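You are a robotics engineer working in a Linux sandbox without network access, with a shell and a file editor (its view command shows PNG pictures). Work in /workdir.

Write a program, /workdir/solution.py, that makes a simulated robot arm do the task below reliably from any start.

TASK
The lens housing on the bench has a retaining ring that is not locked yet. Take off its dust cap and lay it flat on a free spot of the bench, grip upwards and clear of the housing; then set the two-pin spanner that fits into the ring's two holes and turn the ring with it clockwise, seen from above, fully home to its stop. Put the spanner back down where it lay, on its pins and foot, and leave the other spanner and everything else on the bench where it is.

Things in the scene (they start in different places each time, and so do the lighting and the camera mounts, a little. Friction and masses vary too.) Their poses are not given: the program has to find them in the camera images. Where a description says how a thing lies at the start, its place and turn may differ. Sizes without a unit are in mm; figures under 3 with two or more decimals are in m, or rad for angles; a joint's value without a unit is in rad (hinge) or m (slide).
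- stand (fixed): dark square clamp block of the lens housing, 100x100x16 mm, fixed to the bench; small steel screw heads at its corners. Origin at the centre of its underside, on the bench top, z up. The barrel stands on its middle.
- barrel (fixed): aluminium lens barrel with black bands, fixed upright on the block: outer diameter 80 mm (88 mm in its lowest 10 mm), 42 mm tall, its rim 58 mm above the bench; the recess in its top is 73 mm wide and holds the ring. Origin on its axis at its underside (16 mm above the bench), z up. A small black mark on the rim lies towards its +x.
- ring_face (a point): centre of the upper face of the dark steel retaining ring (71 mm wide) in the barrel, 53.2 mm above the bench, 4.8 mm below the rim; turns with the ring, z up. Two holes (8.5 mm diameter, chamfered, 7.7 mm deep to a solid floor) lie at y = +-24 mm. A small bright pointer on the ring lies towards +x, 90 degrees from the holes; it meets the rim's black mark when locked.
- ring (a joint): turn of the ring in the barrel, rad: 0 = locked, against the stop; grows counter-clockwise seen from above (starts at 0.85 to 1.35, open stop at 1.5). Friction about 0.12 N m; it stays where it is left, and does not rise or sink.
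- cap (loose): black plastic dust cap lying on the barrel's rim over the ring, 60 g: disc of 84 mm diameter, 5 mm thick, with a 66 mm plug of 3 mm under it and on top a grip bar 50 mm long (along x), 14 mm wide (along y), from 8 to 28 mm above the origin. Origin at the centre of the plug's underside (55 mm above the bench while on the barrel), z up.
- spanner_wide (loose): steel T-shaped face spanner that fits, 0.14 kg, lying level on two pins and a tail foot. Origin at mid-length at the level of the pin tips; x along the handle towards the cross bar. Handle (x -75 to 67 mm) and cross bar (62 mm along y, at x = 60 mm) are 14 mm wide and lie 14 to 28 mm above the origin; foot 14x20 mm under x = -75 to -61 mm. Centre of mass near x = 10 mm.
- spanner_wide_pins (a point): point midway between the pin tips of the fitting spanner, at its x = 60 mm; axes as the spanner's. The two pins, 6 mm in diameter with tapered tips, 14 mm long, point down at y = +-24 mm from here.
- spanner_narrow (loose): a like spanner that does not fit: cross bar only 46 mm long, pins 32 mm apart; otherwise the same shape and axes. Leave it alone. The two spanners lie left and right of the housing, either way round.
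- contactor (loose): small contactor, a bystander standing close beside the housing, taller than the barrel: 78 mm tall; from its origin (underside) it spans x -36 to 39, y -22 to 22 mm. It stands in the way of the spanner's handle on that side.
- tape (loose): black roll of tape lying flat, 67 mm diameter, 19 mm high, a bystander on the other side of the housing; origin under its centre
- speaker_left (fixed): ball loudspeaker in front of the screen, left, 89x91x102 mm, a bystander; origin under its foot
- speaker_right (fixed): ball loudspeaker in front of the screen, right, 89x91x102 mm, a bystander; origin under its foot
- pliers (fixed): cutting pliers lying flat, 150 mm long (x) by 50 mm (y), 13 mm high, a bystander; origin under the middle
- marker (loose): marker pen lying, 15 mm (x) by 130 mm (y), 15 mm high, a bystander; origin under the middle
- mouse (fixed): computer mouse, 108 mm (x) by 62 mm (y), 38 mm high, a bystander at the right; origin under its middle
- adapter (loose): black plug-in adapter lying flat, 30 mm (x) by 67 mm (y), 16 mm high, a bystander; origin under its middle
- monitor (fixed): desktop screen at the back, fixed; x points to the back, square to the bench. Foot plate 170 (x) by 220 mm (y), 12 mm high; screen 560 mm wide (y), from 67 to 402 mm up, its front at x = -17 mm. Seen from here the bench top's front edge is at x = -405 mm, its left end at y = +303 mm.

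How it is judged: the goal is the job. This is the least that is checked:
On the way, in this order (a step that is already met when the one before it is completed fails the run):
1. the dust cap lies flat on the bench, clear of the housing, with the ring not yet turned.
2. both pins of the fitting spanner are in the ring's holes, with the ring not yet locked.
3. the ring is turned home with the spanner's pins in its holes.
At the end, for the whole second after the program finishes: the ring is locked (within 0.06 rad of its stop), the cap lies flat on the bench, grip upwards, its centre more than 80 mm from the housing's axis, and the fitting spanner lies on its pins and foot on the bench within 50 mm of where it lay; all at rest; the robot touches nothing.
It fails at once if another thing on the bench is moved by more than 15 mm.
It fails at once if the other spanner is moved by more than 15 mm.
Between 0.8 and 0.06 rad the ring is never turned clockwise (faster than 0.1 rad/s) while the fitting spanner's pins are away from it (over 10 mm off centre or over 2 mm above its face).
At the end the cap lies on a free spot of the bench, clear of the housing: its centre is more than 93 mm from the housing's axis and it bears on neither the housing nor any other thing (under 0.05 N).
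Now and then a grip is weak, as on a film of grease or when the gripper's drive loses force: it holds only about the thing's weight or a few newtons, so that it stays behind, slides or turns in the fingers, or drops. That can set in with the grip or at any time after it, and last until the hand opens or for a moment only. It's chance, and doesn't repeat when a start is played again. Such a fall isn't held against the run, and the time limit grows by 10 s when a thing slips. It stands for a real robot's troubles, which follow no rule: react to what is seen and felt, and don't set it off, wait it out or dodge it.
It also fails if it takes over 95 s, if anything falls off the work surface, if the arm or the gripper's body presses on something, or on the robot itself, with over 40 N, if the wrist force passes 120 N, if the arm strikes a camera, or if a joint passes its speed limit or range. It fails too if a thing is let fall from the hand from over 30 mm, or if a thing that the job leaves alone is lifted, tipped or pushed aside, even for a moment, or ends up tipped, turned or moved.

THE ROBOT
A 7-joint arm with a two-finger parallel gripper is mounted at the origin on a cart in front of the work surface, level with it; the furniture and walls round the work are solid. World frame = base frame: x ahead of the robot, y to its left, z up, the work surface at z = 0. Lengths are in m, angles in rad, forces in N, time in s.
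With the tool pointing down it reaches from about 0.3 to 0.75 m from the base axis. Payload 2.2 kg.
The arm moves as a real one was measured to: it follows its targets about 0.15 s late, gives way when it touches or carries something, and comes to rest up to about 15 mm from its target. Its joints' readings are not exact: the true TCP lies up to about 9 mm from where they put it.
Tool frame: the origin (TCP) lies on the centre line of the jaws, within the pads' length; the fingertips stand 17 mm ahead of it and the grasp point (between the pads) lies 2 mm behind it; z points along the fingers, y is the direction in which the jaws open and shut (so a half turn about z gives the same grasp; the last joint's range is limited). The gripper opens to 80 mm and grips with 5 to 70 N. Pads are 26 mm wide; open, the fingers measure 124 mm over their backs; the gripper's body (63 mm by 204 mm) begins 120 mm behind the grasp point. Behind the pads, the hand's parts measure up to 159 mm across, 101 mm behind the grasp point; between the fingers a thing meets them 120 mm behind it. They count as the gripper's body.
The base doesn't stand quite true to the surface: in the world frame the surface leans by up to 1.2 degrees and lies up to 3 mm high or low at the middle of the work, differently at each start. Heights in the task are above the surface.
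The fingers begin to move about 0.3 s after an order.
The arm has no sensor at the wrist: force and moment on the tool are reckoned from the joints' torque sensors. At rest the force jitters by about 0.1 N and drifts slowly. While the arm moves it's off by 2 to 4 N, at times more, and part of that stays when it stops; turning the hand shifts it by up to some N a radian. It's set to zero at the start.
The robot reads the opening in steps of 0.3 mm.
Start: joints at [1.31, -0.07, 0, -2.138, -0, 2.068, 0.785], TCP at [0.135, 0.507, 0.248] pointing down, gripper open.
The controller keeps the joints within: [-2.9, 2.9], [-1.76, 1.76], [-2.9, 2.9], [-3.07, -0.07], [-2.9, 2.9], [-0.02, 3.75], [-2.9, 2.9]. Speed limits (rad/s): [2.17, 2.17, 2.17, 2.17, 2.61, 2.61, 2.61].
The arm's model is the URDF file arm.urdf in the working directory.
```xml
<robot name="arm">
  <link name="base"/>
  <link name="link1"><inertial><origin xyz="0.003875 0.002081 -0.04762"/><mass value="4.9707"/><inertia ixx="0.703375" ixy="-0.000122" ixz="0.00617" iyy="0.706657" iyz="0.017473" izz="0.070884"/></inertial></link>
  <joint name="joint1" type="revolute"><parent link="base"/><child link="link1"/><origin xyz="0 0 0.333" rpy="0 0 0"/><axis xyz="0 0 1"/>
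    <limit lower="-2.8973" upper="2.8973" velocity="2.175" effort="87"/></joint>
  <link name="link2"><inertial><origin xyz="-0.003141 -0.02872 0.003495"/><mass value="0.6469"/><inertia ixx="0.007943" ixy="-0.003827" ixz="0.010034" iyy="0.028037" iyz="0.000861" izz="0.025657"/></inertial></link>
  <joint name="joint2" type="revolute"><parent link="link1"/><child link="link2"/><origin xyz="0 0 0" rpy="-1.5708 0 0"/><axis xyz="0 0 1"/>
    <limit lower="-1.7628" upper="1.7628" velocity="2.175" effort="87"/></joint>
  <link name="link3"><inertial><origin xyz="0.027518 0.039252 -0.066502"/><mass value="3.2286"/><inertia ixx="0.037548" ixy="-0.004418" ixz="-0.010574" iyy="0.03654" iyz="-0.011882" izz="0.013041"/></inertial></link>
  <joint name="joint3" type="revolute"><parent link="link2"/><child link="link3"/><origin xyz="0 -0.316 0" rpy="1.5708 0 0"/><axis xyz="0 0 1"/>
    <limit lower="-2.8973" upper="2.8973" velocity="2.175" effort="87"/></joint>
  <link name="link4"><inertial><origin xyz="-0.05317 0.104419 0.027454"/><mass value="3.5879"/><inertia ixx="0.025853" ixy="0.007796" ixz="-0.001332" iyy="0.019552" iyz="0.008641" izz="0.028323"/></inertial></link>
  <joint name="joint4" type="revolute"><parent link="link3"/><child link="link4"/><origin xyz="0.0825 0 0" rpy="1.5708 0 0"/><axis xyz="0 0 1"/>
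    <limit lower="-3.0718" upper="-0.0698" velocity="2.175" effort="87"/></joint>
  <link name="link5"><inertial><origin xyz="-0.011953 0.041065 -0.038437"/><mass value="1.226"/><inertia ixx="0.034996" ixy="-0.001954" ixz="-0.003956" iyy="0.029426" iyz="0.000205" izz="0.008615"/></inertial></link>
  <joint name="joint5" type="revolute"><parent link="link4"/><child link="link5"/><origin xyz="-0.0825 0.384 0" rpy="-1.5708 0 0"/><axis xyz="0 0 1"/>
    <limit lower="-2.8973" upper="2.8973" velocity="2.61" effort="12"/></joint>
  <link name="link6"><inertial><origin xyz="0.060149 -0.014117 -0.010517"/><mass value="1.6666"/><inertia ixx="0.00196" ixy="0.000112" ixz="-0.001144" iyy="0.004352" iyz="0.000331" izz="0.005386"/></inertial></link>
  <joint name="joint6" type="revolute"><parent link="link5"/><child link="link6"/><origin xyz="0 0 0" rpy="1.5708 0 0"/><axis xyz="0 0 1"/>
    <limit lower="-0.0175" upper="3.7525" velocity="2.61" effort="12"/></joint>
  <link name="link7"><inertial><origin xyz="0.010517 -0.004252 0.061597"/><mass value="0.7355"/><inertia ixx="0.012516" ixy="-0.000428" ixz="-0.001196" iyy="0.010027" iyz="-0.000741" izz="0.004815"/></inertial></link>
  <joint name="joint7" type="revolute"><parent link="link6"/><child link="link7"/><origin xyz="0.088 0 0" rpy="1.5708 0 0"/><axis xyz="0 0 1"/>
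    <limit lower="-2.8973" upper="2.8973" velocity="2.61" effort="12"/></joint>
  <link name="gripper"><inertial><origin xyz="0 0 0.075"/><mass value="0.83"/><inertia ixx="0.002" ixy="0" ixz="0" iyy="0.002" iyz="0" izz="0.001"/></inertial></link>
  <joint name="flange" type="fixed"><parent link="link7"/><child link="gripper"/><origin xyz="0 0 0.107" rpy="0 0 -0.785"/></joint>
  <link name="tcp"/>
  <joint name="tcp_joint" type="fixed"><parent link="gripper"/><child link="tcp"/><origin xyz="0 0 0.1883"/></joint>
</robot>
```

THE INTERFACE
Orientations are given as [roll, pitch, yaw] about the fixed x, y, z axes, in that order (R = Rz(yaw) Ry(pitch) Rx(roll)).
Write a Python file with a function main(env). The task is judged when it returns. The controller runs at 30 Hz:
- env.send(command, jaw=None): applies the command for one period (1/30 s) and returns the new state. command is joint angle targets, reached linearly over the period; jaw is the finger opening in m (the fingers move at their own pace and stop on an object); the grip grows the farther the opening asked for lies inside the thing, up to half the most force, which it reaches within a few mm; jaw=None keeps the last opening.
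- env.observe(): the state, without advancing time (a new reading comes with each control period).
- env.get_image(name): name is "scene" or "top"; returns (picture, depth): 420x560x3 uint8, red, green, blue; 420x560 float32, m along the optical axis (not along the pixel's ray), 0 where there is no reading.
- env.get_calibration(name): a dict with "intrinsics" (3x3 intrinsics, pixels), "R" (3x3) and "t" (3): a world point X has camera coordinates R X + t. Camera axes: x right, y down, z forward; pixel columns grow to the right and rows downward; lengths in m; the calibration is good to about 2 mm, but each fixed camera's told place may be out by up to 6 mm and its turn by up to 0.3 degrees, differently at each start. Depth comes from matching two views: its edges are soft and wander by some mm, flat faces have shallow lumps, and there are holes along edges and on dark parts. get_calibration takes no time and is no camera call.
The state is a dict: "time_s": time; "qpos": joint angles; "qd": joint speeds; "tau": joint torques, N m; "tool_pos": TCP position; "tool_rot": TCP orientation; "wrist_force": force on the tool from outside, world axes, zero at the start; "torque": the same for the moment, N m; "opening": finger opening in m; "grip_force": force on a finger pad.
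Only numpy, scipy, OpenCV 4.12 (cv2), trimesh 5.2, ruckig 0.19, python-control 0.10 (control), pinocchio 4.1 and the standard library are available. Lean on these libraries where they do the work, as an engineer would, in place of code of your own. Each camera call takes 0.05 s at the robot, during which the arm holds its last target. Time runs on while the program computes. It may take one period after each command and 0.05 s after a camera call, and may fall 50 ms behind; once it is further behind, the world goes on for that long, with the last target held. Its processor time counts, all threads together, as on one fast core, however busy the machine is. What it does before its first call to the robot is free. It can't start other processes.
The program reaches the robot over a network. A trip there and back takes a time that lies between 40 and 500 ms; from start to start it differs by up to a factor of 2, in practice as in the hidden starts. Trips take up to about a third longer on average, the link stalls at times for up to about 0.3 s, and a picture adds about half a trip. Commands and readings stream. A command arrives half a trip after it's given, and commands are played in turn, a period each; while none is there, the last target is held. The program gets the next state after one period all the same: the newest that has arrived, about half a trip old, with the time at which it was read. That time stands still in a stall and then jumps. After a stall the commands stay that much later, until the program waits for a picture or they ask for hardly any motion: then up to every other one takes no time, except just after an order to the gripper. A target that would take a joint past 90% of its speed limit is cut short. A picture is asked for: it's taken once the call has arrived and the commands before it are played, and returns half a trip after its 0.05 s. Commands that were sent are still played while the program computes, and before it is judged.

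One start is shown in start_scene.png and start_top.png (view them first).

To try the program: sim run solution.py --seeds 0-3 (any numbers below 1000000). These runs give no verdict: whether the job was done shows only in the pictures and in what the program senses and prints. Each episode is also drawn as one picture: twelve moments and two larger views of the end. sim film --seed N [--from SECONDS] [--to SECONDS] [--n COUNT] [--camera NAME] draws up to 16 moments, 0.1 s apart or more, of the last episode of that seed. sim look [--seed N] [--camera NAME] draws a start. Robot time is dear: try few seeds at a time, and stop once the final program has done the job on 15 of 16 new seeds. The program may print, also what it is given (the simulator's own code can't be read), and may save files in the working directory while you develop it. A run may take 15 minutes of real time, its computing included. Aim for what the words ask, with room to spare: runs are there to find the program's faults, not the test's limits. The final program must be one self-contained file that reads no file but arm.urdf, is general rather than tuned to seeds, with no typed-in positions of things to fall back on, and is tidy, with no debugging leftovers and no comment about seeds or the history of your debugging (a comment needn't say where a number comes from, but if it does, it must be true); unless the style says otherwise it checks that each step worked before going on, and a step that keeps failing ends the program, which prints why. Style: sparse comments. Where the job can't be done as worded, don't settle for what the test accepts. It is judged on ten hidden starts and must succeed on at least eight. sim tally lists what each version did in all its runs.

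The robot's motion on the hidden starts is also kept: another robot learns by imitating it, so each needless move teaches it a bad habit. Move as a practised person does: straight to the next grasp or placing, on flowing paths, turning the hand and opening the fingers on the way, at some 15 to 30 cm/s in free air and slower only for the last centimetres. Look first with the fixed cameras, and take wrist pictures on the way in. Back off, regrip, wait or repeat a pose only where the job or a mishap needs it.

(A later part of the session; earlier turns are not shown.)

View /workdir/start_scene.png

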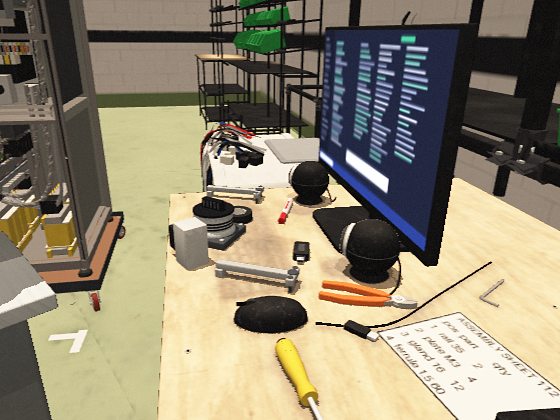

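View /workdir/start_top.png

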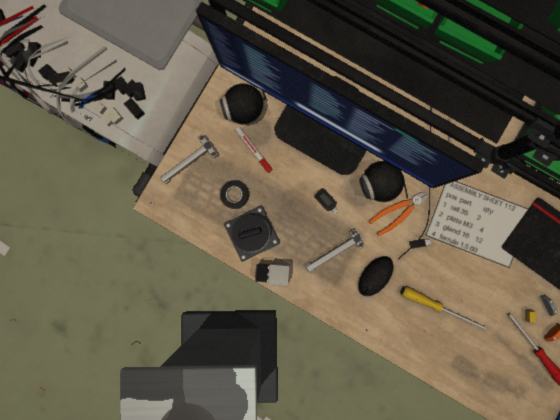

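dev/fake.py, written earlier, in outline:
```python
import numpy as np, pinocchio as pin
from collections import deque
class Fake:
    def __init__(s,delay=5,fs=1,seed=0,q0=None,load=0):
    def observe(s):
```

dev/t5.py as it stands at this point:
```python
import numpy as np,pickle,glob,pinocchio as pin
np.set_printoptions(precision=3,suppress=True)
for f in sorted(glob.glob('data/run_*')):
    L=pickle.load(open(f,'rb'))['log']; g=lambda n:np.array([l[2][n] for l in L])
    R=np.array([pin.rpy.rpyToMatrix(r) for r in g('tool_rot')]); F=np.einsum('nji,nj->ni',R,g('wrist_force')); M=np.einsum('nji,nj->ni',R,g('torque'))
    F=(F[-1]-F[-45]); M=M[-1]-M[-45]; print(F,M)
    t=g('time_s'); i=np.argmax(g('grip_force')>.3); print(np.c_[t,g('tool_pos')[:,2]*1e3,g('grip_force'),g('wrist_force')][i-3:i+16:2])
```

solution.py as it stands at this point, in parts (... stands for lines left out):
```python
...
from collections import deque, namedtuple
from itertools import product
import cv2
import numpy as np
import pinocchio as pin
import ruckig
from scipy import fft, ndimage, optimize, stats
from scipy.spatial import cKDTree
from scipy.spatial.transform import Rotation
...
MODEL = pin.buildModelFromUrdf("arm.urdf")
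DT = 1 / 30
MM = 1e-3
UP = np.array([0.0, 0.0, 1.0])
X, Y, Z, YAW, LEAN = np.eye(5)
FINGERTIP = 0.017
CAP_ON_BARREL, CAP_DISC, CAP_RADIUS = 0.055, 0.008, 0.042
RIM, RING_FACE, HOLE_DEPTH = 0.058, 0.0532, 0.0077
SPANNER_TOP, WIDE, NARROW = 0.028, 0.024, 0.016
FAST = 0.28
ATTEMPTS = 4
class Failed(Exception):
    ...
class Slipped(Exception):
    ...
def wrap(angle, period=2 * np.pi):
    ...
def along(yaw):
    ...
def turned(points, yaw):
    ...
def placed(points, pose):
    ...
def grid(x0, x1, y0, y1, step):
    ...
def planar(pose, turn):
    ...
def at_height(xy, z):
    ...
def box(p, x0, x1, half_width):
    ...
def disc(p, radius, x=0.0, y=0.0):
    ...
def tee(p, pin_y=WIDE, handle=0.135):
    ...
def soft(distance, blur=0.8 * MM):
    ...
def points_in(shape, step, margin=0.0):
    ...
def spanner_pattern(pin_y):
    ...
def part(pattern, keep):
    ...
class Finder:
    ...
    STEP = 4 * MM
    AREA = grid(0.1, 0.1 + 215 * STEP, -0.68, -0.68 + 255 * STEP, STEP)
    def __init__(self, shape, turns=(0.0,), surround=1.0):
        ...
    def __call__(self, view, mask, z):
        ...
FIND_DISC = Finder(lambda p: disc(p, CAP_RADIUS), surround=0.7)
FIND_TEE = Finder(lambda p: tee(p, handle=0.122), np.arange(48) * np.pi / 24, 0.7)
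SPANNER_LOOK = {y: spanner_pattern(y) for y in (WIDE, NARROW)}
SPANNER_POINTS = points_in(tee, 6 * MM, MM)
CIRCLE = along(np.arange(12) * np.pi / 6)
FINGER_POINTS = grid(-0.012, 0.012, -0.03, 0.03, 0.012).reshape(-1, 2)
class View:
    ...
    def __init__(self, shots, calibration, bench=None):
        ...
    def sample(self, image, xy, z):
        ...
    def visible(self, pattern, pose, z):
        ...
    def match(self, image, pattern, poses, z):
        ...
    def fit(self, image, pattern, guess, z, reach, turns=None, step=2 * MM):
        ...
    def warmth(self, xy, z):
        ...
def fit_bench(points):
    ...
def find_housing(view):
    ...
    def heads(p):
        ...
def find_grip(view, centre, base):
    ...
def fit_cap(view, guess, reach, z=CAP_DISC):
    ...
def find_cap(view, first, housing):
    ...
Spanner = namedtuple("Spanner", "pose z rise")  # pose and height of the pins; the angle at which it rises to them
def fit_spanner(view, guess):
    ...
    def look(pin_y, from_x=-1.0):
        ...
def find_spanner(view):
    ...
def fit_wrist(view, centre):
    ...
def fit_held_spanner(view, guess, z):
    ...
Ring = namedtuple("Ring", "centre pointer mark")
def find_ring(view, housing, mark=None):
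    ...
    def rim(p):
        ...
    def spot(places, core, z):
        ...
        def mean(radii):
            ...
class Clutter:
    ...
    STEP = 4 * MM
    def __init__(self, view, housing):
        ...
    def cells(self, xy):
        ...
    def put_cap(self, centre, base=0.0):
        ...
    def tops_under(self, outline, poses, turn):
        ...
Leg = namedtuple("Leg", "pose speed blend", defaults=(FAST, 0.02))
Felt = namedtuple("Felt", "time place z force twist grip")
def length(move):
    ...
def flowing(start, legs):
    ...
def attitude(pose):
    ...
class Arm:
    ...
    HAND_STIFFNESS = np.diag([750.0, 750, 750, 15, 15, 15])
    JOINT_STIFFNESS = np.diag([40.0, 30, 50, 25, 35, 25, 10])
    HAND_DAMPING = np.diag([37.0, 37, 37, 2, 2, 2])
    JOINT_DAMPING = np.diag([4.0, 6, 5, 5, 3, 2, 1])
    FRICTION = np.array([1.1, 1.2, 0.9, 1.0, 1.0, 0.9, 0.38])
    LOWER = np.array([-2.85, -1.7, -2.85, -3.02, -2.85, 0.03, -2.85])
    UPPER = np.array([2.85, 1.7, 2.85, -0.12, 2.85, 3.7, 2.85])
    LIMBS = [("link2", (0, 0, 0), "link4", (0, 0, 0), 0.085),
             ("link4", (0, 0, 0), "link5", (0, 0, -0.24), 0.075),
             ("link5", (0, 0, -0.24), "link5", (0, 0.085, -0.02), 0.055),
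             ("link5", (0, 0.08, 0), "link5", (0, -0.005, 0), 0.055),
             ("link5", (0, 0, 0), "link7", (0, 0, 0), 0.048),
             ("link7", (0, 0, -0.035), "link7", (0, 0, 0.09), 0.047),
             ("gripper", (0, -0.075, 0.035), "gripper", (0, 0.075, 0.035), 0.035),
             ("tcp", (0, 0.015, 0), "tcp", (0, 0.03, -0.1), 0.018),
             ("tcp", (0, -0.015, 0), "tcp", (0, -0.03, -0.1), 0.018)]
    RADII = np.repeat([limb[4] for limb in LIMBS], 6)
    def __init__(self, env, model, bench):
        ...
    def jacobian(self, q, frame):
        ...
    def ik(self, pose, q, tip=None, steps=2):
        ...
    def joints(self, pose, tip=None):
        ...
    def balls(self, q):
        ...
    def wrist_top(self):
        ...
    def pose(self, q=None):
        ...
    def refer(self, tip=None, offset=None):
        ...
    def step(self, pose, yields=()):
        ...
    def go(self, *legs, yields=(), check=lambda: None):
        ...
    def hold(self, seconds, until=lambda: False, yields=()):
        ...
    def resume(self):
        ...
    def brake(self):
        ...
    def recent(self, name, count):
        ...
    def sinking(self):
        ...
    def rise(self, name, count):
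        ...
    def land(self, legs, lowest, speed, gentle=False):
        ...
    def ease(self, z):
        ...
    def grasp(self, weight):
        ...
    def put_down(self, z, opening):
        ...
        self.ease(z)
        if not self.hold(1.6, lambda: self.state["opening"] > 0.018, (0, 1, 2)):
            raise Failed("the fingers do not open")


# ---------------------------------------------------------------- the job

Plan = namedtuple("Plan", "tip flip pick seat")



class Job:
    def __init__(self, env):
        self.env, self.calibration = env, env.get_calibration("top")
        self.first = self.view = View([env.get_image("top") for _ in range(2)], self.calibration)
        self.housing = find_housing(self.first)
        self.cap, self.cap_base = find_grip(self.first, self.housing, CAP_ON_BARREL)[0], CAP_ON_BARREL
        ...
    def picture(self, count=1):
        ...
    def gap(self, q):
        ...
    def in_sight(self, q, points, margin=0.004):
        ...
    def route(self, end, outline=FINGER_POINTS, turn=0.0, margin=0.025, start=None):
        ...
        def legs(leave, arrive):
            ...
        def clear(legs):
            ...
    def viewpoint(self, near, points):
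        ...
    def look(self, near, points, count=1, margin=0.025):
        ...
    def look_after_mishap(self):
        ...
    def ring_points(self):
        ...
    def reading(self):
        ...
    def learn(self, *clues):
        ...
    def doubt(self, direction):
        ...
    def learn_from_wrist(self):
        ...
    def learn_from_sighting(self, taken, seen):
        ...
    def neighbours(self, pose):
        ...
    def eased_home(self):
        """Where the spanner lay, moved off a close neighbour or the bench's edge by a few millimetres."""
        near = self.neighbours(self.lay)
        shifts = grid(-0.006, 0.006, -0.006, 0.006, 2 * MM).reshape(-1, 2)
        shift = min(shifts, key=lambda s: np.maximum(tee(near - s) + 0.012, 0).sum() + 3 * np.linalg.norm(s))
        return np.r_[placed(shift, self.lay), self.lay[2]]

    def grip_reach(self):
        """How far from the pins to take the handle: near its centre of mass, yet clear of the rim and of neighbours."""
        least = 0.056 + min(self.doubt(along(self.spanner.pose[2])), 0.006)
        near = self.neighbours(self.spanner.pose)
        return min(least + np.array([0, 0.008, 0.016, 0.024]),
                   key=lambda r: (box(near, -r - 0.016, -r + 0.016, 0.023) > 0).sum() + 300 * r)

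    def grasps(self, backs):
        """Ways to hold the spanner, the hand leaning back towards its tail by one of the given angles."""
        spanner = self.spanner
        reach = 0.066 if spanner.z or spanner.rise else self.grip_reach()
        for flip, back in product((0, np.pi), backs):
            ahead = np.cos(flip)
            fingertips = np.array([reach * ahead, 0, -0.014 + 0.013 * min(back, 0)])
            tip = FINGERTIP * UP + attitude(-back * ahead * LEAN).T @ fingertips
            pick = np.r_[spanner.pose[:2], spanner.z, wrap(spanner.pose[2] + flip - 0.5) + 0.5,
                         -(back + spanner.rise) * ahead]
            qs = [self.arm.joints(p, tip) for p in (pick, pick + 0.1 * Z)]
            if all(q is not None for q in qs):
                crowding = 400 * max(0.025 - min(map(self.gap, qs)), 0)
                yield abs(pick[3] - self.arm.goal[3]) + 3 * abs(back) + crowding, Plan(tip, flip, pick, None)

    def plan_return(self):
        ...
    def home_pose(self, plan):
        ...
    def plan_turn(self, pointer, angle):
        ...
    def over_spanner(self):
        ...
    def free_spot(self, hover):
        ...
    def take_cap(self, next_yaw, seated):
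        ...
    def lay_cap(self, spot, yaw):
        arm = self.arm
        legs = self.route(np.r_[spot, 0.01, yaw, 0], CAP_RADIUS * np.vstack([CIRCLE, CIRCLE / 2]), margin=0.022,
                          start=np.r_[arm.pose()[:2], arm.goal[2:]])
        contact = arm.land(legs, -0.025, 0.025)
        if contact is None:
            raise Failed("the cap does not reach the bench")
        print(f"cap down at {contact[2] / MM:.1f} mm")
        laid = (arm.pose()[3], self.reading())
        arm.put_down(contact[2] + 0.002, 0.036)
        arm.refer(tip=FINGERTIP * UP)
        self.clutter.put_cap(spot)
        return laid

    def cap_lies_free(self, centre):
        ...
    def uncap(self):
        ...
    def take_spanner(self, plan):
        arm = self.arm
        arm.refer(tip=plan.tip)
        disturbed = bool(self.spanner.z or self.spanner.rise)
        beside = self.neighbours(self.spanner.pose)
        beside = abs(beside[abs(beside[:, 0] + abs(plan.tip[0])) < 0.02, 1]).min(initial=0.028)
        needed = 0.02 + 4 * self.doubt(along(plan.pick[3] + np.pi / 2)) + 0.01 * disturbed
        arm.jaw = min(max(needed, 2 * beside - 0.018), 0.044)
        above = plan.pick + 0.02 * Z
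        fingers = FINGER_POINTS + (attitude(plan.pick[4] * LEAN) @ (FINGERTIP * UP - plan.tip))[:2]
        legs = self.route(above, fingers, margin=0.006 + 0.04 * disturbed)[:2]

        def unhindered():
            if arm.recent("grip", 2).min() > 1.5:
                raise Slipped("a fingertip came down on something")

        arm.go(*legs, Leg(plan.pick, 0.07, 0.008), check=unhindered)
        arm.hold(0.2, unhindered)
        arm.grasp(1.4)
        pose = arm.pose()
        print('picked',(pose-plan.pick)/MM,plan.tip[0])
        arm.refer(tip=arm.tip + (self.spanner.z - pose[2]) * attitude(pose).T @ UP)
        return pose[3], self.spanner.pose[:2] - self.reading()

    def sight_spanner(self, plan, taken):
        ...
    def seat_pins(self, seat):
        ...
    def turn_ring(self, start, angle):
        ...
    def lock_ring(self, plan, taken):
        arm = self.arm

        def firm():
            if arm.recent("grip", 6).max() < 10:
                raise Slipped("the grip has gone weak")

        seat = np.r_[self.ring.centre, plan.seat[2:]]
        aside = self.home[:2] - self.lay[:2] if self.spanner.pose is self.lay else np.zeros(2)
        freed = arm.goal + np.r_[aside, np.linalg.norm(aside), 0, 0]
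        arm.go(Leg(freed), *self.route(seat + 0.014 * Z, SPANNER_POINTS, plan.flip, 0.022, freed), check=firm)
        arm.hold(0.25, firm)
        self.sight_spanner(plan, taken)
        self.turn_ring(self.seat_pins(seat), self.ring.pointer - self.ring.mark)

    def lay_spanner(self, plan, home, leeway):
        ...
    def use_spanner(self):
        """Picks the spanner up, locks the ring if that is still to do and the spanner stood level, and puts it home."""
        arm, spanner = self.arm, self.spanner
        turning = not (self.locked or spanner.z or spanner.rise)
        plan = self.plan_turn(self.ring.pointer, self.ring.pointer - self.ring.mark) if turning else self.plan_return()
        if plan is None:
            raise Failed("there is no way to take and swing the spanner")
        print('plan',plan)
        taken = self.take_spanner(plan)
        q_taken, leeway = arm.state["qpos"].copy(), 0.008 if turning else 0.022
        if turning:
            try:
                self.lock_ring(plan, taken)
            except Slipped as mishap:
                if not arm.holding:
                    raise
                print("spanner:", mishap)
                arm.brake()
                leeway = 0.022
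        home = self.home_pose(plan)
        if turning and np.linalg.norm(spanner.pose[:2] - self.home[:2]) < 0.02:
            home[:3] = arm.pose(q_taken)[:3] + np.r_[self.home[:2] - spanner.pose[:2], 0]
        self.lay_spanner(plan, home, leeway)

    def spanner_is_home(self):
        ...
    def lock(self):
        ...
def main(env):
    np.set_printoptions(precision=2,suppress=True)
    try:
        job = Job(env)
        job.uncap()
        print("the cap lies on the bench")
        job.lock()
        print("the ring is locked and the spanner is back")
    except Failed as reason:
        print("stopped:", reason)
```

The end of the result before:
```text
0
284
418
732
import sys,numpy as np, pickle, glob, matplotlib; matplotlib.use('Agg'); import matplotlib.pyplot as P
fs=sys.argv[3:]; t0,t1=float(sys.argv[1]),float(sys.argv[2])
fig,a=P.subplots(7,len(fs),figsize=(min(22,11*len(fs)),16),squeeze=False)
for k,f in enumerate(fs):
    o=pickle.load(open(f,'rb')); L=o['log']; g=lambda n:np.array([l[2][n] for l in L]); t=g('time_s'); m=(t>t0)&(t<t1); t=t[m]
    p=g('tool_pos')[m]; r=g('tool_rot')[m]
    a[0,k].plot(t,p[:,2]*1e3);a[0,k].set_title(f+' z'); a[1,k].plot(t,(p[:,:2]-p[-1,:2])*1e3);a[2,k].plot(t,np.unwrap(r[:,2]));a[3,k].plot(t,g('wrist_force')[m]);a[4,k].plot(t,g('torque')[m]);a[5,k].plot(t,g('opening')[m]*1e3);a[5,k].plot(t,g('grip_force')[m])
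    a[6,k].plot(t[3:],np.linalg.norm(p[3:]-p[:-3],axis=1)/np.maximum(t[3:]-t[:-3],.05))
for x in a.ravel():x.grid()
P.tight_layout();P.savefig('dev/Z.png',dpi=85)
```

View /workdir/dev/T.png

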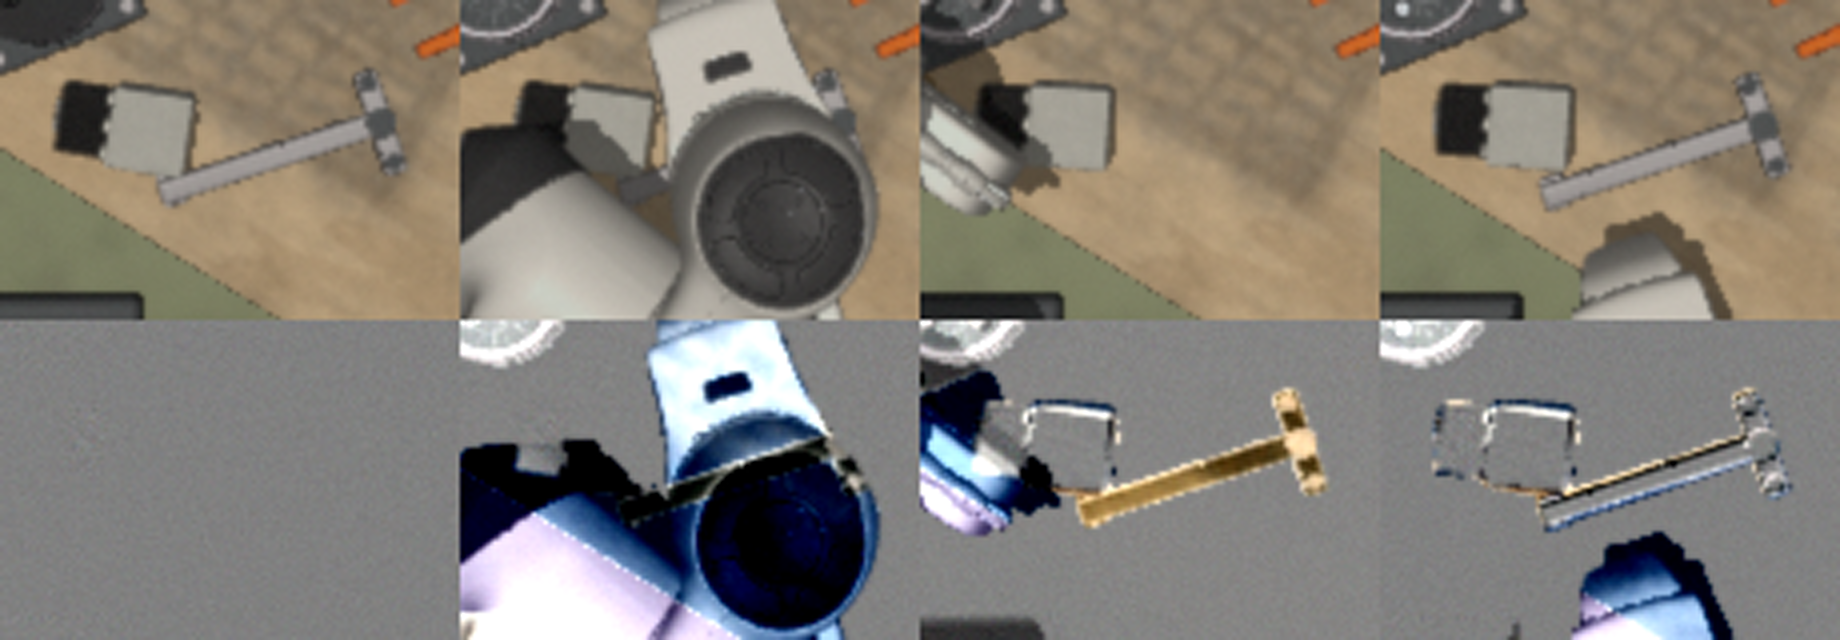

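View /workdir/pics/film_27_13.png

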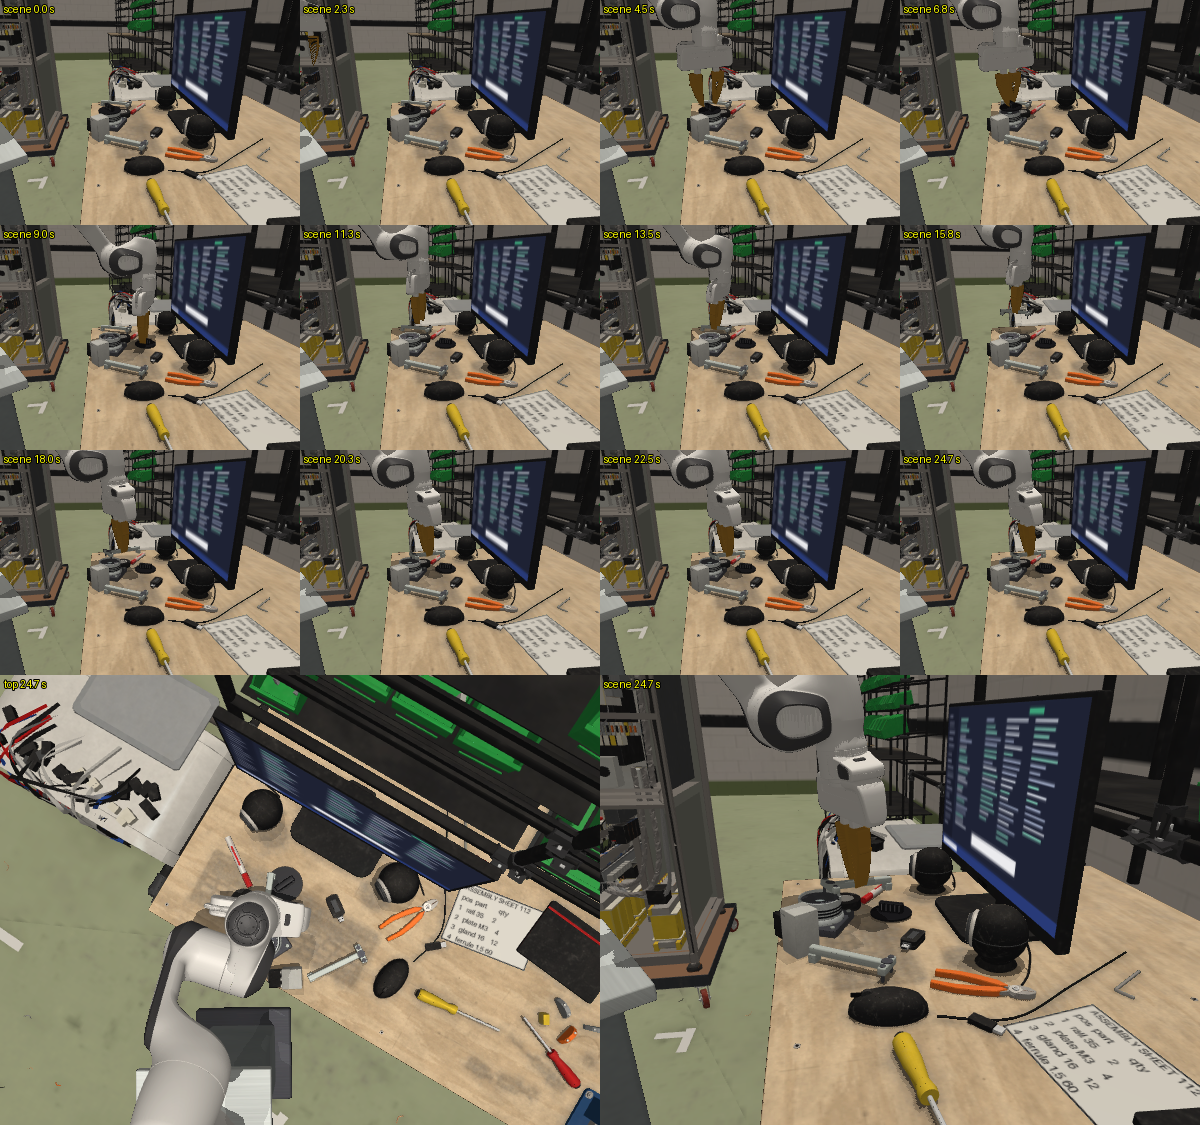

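```bash
cd /workdir && cat > dev/pk.py <<'E'
import sys,pickle,numpy as np, matplotlib; matplotlib.use('Agg'); import matplotlib.pyplot as P
sys.path.insert(0,'.')
import solution as S, io, contextlib
fs=sys.argv[1:]
fig,a=P.subplots(5,len(fs),figsize=(max(10,3.8*len(fs)),14),squeeze=False)
for k,f in enumerate(fs):
    o=pickle.load(open(f,'rb')); L=o['log']; g=lambda n:np.array([l[2][n] for l in L]); t=g('time_s')
    with contextlib.redirect_stdout(io.StringIO()):
        v=S.View([i[2:] for i in o['img'][:2]],o['cal']['top']); sp=S.find_spanner(v)
    i0,i1=o['img'][2][1],o['img'][3][1]
    op=g('opening'); gf=g('grip_force')
    ic=i0+np.argmax(gf[i0:]>5)
    s=slice(ic-35,ic+50)
    p=(g('tool_pos')-v.bench.translation)@v.bench.rotation
    loc=S.turned(p[:,:2]-p[ic-12,:2],-sp.pose[2])*1e3
    a[0,k].plot(t[s],loc[s,1],'.-'); a[0,k].plot(t[s],loc[s,0]); a[0,k].set_ylim(-10,10); a[0,k].set_title(f[-12:]+' across/along')
    a[1,k].plot(t[s],p[s,2]*1e3)
    a[2,k].plot(t[s],S.turned(g('wrist_force')[s,:2],-sp.pose[2])[:,::-1]); a[2,k].plot(t[s],g('wrist_force')[s,2])
    a[3,k].plot(t[s],op[s]*1e3);a[3,k].plot(t[s],gf[s])
    a[4,k].plot(t[s],S.wrap(g('tool_rot')[s,2]-sp.pose[2],np.pi)*1e3); a[4,k].set_ylim(-50,50)
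for x in a.ravel():x.grid()
P.tight_layout();P.savefig('dev/Z.png',dpi=85)
E
python3 dev/pk.py data/run_*
```

View /workdir/dev/Z.png

```bash
cd /workdir && sim film --seed 109 --from 12.2 --to 15.2 --n 16 --camera scene
```

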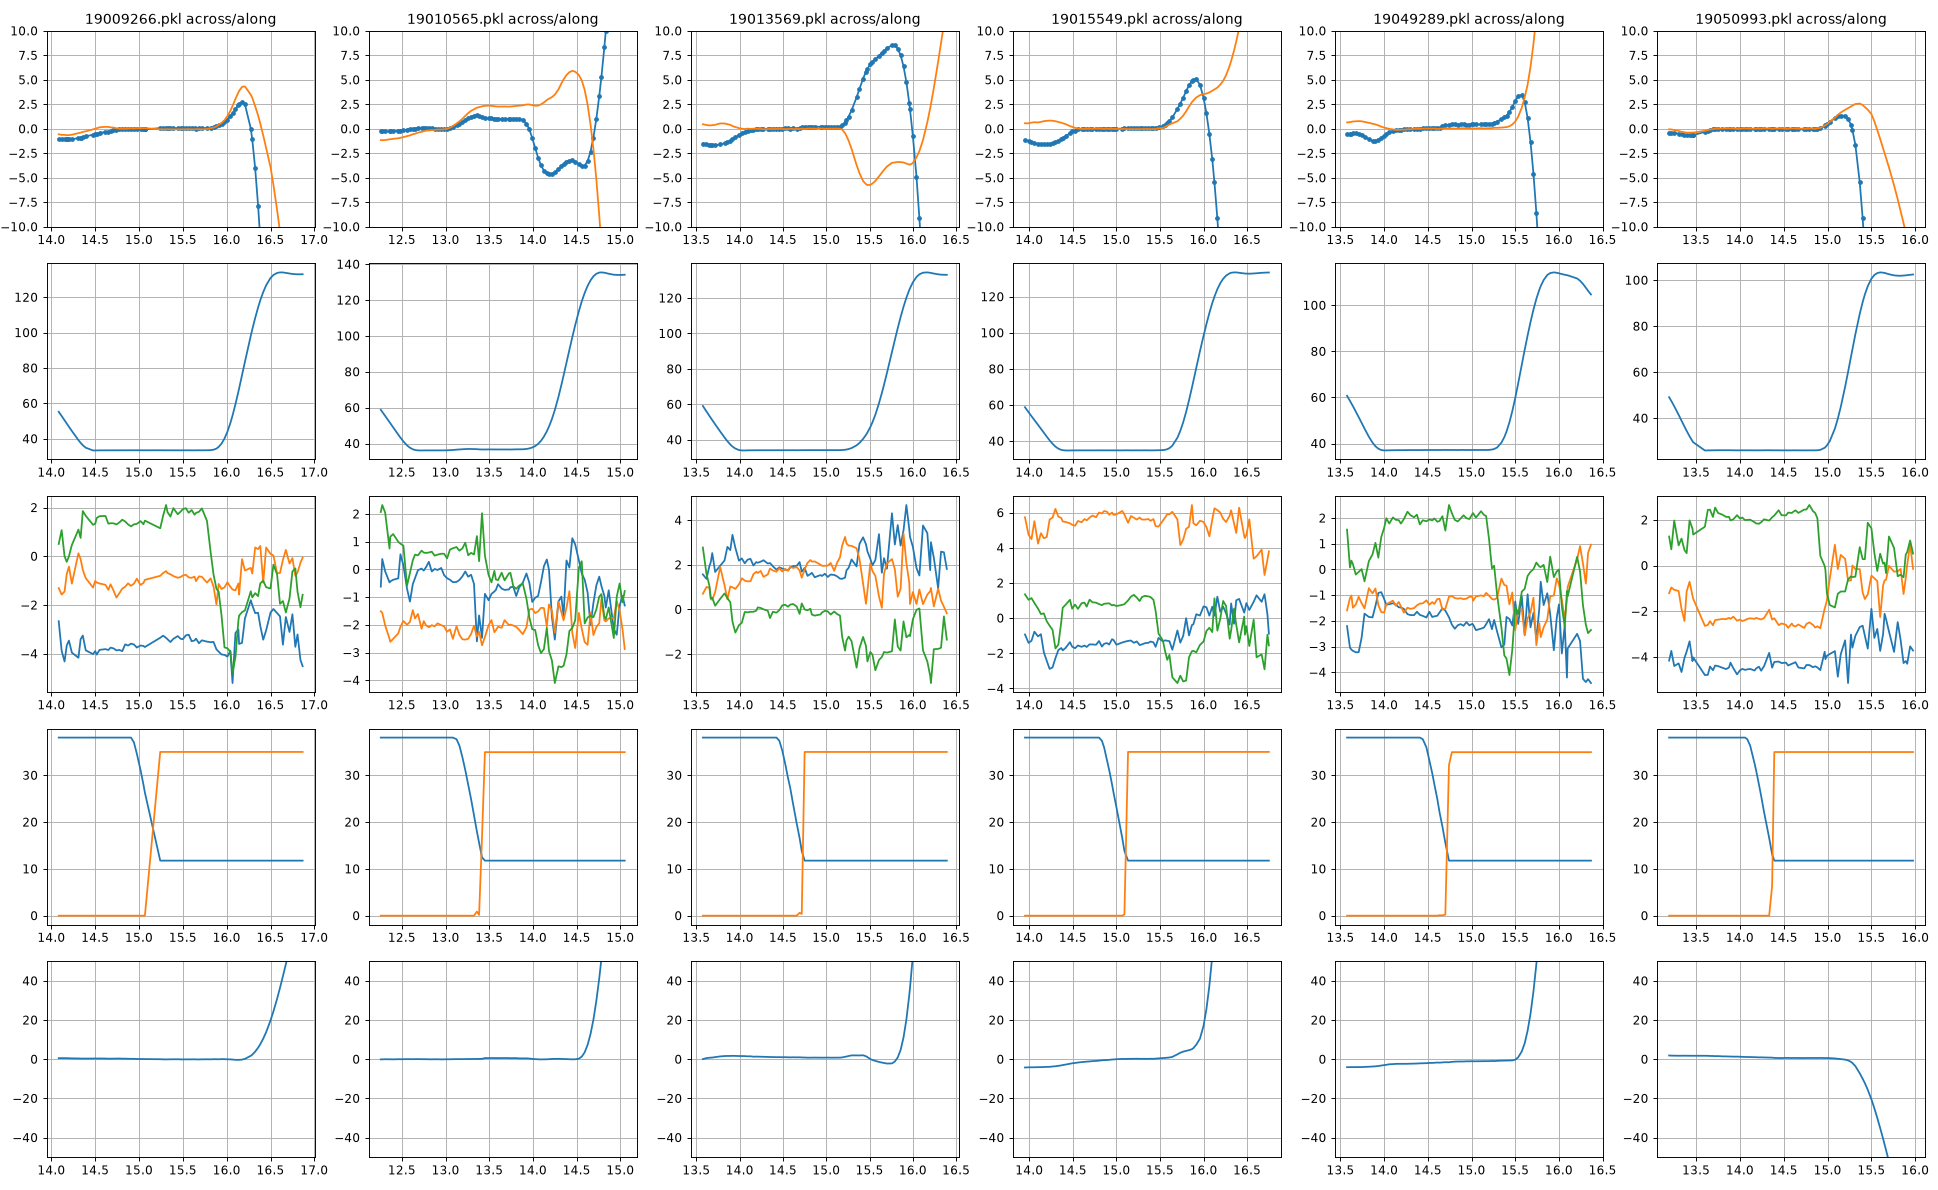

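```text
picture: /workdir/pics/part_3_109.png
```

```bash
cd /workdir && ls data | head -80; cat dev/t4.py; cat dev/edlib.py; cp solution.py old/solution_v15.py
```

```text
cap_1799215315367.pkl
cap_1799215315736.pkl
cap_1799215316438.pkl
cap_1799215317087.pkl
cap_1799215332043.pkl
cap_1799215333589.pkl
cap_1799218689552.pkl
cap_1799218692123.pkl
cap_1799218692245.pkl
cap_1799218692255.pkl
cap_1799218695631.pkl
cap_1799218698283.pkl
cap_1799218699097.pkl
cap_1799218700407.pkl
cap_1799218702469.pkl
cap_1799218704010.pkl
cap_1799218706127.pkl
cap_1799218707405.pkl
cap_1799218709844.pkl
cap_1799218710669.pkl
cap_1799218713282.pkl
cap_1799218714263.pkl
cap_1799218716519.pkl
cap_1799218716929.pkl
cap_1799218719290.pkl
cap_1799218719935.pkl
cap_1799218724688.pkl
cap_1799218725309.pkl
cap_1799218728792.pkl
cap_1799218729727.pkl
cap_1799218731938.pkl
cap_1799218732594.pkl
cap_1799218734558.pkl
cap_1799218736006.pkl
cap_1799218737708.pkl
cap_1799218738536.pkl
run_219009266.pkl
run_219010565.pkl
run_219013569.pkl
run_219015549.pkl
run_219049289.pkl
run_219050993.pkl
import sys; sys.path[:0]=['.','dev']
import solution as S
from solution import *
from fake import Fake
import pickle,glob,time,io,contextlib
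np.set_printoptions(precision=2,suppress=True,linewidth=150)
names=dict(l.split()[::-1] for l in open('dev/capmap'))
def one(f):
    o=pickle.load(open(f,'rb')); e=Fake(); it=iter(o['top']); e.get_image=lambda n:next(it); e.get_calibration=lambda n:o['top_cal']
    b=io.StringIO(); txt=''; im=None
    with contextlib.redirect_stdout(b):
      try:
        j=Job(e); v=j.first; a=j.arm; g0=a.goal.copy()
        thin = cv2.morphologyEx(v.height, cv2.MORPH_TOPHAT, cv2.getStructuringElement(cv2.MORPH_ELLIPSE, (15, 15)))
        C=[fit_spanner(v,g) for g,_ in FIND_TEE(v, np.clip((thin - 0.006) / 0.012, 0, 1) * (v.covered < 0.5), SPANNER_TOP)[:5]]
        txt='grip %.2f '%find_grip(v,j.housing,.055)[1]+' '.join('%.2f%s'%(c[1],'W' if c[2] else 'n') for c in C)+' eased %s'%((j.home-j.lay)[:2]*1e3)
        other=max((c for c in C if not c[2]),key=lambda c:c[1])[0]
        im=np.ascontiguousarray(np.clip(v.sample(v.colour,grid(.25,.85,-.55,.15,.002)[::-1,::-1],.01)[...,::-1]*1.2,0,255).astype('u1'))
        px=lambda p:(int((.15-p[1])/.002),int((.85-p[0])/.002))
        for k,sp in enumerate((j.spanner,other)):
            j.spanner=sp; j.lay=sp.pose; j.home=j.eased_home(); a.tip=FINGERTIP*UP; a.goal=g0; a.q=e.q.copy()
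            h=j.over_spanner(); spot=j.free_spot(h); gaps=[]
            def go(legs):
                m=1
                for i,p in enumerate(flowing(a.goal,legs)):
                    a.q=a.ik(p,a.q); a.goal=p
                    if i%3==0: m=min(m,j.gap(a.q)); assert np.all(a.q>a.LOWER)&np.all(a.q<a.UPPER),a.q
                gaps.append(m)
            y=j.cap[2]+np.pi*np.round((h[3]*.77+.3-j.cap[2])/np.pi); y=y-np.pi if y>3.1 else y+np.pi if y<-2.1 else y
            go(j.route(np.r_[j.cap[:2],.07,y,0])); go(j.route(np.r_[spot,.01,h[3],0],CAP_RADIUS*CIRCLE))
            vp=j.viewpoint(h,np.vstack([j.ring_points(), at_height(spot + 0.04 * CIRCLE, CAP_DISC)])); go(j.route(vp)[:2])
            around = np.arange(0, 2 * np.pi, 0.1); bl=around[np.argmin(j.clutter.to_high[j.clutter.cells(j.housing + 0.075 * along(around))])]
            p=j.plan_turn(bl+.7,1.2); a.refer(tip=p.tip); go(j.route(p.pick)); go(j.route(p.seat,SPANNER_POINTS,p.flip)); go([Leg(p.seat-1.4*YAW)]); go(j.route(j.home_pose(p),SPANNER_POINTS,p.flip))
            a.refer(tip=FINGERTIP*UP); vq=j.viewpoint(a.goal+.05*Z,np.vstack([j.ring_points(), at_height(placed(SPANNER_POINTS[::3], j.home), SPANNER_TOP)])); d=np.linalg.norm((vq-a.goal)[:2]); go(j.route(vq)[:2])
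            txt+=' | gap %3.0f@%d room %2.0f aside %3.0f %3.0f'%(min(gaps)*1e3,np.argmin(gaps),j.clutter.room[j.clutter.cells(spot)]*1e3-42,np.linalg.norm((vp-h)[:2])*1e3,d*1e3)
            cv2.circle(im,px(spot),21,(0,255,0) if k==0 else (255,0,0)); cv2.circle(im,px(sp.pose),4,(0,255,0) if k==0 else (255,0,0),-1)
      except Exception as x: txt+=' EXC '+repr(x)
    if im is None: im=np.zeros((301,351,3),'u1')
    cv2.putText(im,names.get(f,''),(5,290),0,.7,(255,255,255),2)
    return names.get(f,'-')+' '+txt,im
from multiprocessing import Pool
with Pool(4) as p: R=p.map(one,sorted(glob.glob('data/cap_*')))
for r in R: print(r[0])
cv2.imwrite('dev/Z.png',np.vstack([np.hstack([r[1] for r in R[k:k+6]]) for k in range(0,36,6)]))
s=open('solution.py').read()
def between(a,b,new):
    global s
    i=s.index(a); j=s.index(b,i) if b else len(s); s=s[:i]+new+s[j:]
def rep(a,b):
    global s
    assert s.count(a)==1,(s.count(a),a); s=s.replace(a,b)
def save(): open('solution.py','w').write(s)
```

```bash
cd /workdir && cat > dev/e30.py <<'E'
exec(open('dev/edlib.py').read())
import re
s=re.sub(r"^ *print\('.*\n","",s,flags=re.M)
rep('        print(f"cap down at {contact[2] / MM:.1f} mm")\n','')
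s=re.sub(r"^ *self\.env\.extra.*\n","",s,flags=re.M)
rep('    np.set_printoptions(precision=2,suppress=True)\n','')
rep('"tip flip pick seat")\n\n\n\n','"tip flip pick seat")\n\n\n')
rep('''        shifts = grid(-0.006, 0.006, -0.006, 0.006, 2 * MM).reshape(-1, 2)
        shift = min(shifts, key=lambda s: np.maximum(tee(near - s) + 0.012, 0).sum() + 3 * np.linalg.norm(s))
''','''        shifts = grid(-0.008, 0.008, -0.008, 0.008, 2 * MM).reshape(-1, 2)
        shift = min(shifts, key=lambda s: np.maximum(tee(near - s) + 0.014, 0).sum() + 4 * np.linalg.norm(s))
''')
rep('''    def grip_reach(self):
''','''    def easing(self):
        """The way off its close neighbours, while the spanner is still where it lay."""
        return (self.home - self.lay)[:2] * (self.spanner.pose is self.lay)

    def grip_reach(self):
''')
rep('''        for flip, back in product((0, np.pi), backs):
''','''        across = along(spanner.pose[2] + np.pi / 2)
        pins = spanner.pose[:2] + np.clip(across @ self.easing(), -0.005, 0.005) * across  # the jaws push it clear
        for flip, back in product((0, np.pi), backs):
''')
rep('''            pick = np.r_[spanner.pose[:2], spanner.z, wrap(spanner.pose[2] + flip - 0.5) + 0.5,
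                         -(back + spanner.rise) * ahead]
''','''            pick = np.r_[pins, spanner.z, wrap(spanner.pose[2] + flip - 0.5) + 0.5, -(back + spanner.rise) * ahead]
''')
rep('''        beside = self.neighbours(self.spanner.pose)
''','''        beside = self.neighbours(np.r_[plan.pick[:2], self.spanner.pose[2]])
''')
rep('''        needed = 0.02 + 4 * self.doubt(along(plan.pick[3] + np.pi / 2)) + 0.01 * disturbed
        arm.jaw = min(max(needed, 2 * beside - 0.018), 0.044)
''','''        needed = 0.02 + 4 * self.doubt(along(plan.pick[3] + np.pi / 2)) + 0.01 * disturbed
        off_centre = np.linalg.norm(plan.pick[:2] - self.spanner.pose[:2])
        arm.jaw = min(max(needed + 2 * off_centre, 2 * beside - 0.018), 0.044)
''')
rep('''        aside = self.home[:2] - self.lay[:2] if self.spanner.pose is self.lay else np.zeros(2)
''','''        aside = self.spanner.pose[:2] + 1.3 * self.easing() - plan.pick[:2]
''')
rep("np.r_[self.home[:2] - spanner.pose[:2], 0]","np.r_[self.home[:2] - plan.pick[:2], 0]")
save()
E
python3 dev/e30.py && grep -n "print" solution.py; awk 'length>120' solution.py; python3 -m pyflakes solution.py 2>&1 | head
cat > dev/t5.py <<'E'
import sys; sys.path[:0]=['.','dev']
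from solution import *
from fake import Fake
import pickle,glob
np.set_printoptions(precision=1,suppress=True,linewidth=150)
names=dict(l.split()[::-1] for l in open('dev/capmap'))
def one(f):
    o=pickle.load(open(f,'rb')); e=Fake(); it=iter(o['top']); e.get_image=lambda n:next(it); e.get_calibration=lambda n:o['top_cal']
    j=Job(e); v=j.first
    sh=turned((j.home-j.lay)[:2],-j.lay[2]); r=j.grip_reach()
    g=grid(-.18,.05,-.07,.07,.0008).transpose(1,0,2)[::-1]
    im=np.ascontiguousarray(np.clip(v.sample(v.colour,placed(g,j.lay),.028)[...,::-1]*1.3,0,255).astype('u1'))
    d=tee(g-sh); im[abs(d)<.0004]=(0,255,0)
    b=np.clip(sh[1],-.005,.005)
    im[abs(box(g-[0,b],-r-.013,-r+.013,.021))<.0004]=(0,0,255)
    cv2.putText(im,names.get(f,'')+str(sh*1e3),(5,15),0,.5,(255,255,255),1)
    return im
from multiprocessing import Pool
with Pool(4) as p: R=p.map(one,sorted(glob.glob('data/cap_*')))
cv2.imwrite('dev/Z.png',np.vstack([np.hstack(R[k:k+6]) for k in range(0,36,6)]))
E
python3 dev/t5.py
```

View /workdir/dev/Z.png

```text
921:                print("cap:", mishap)
1046:                print("spanner:", mishap)
1069:                print("spanner:", mishap)
1085:        print("the cap lies on the bench")
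1087:        print("the ring is locked and the spanner is back")
1089:        print("stopped:", reason)
        """Lowers the pins lightly, as the spanner tips in the fingers under a few newtons; where they stall, wiggles."""
```

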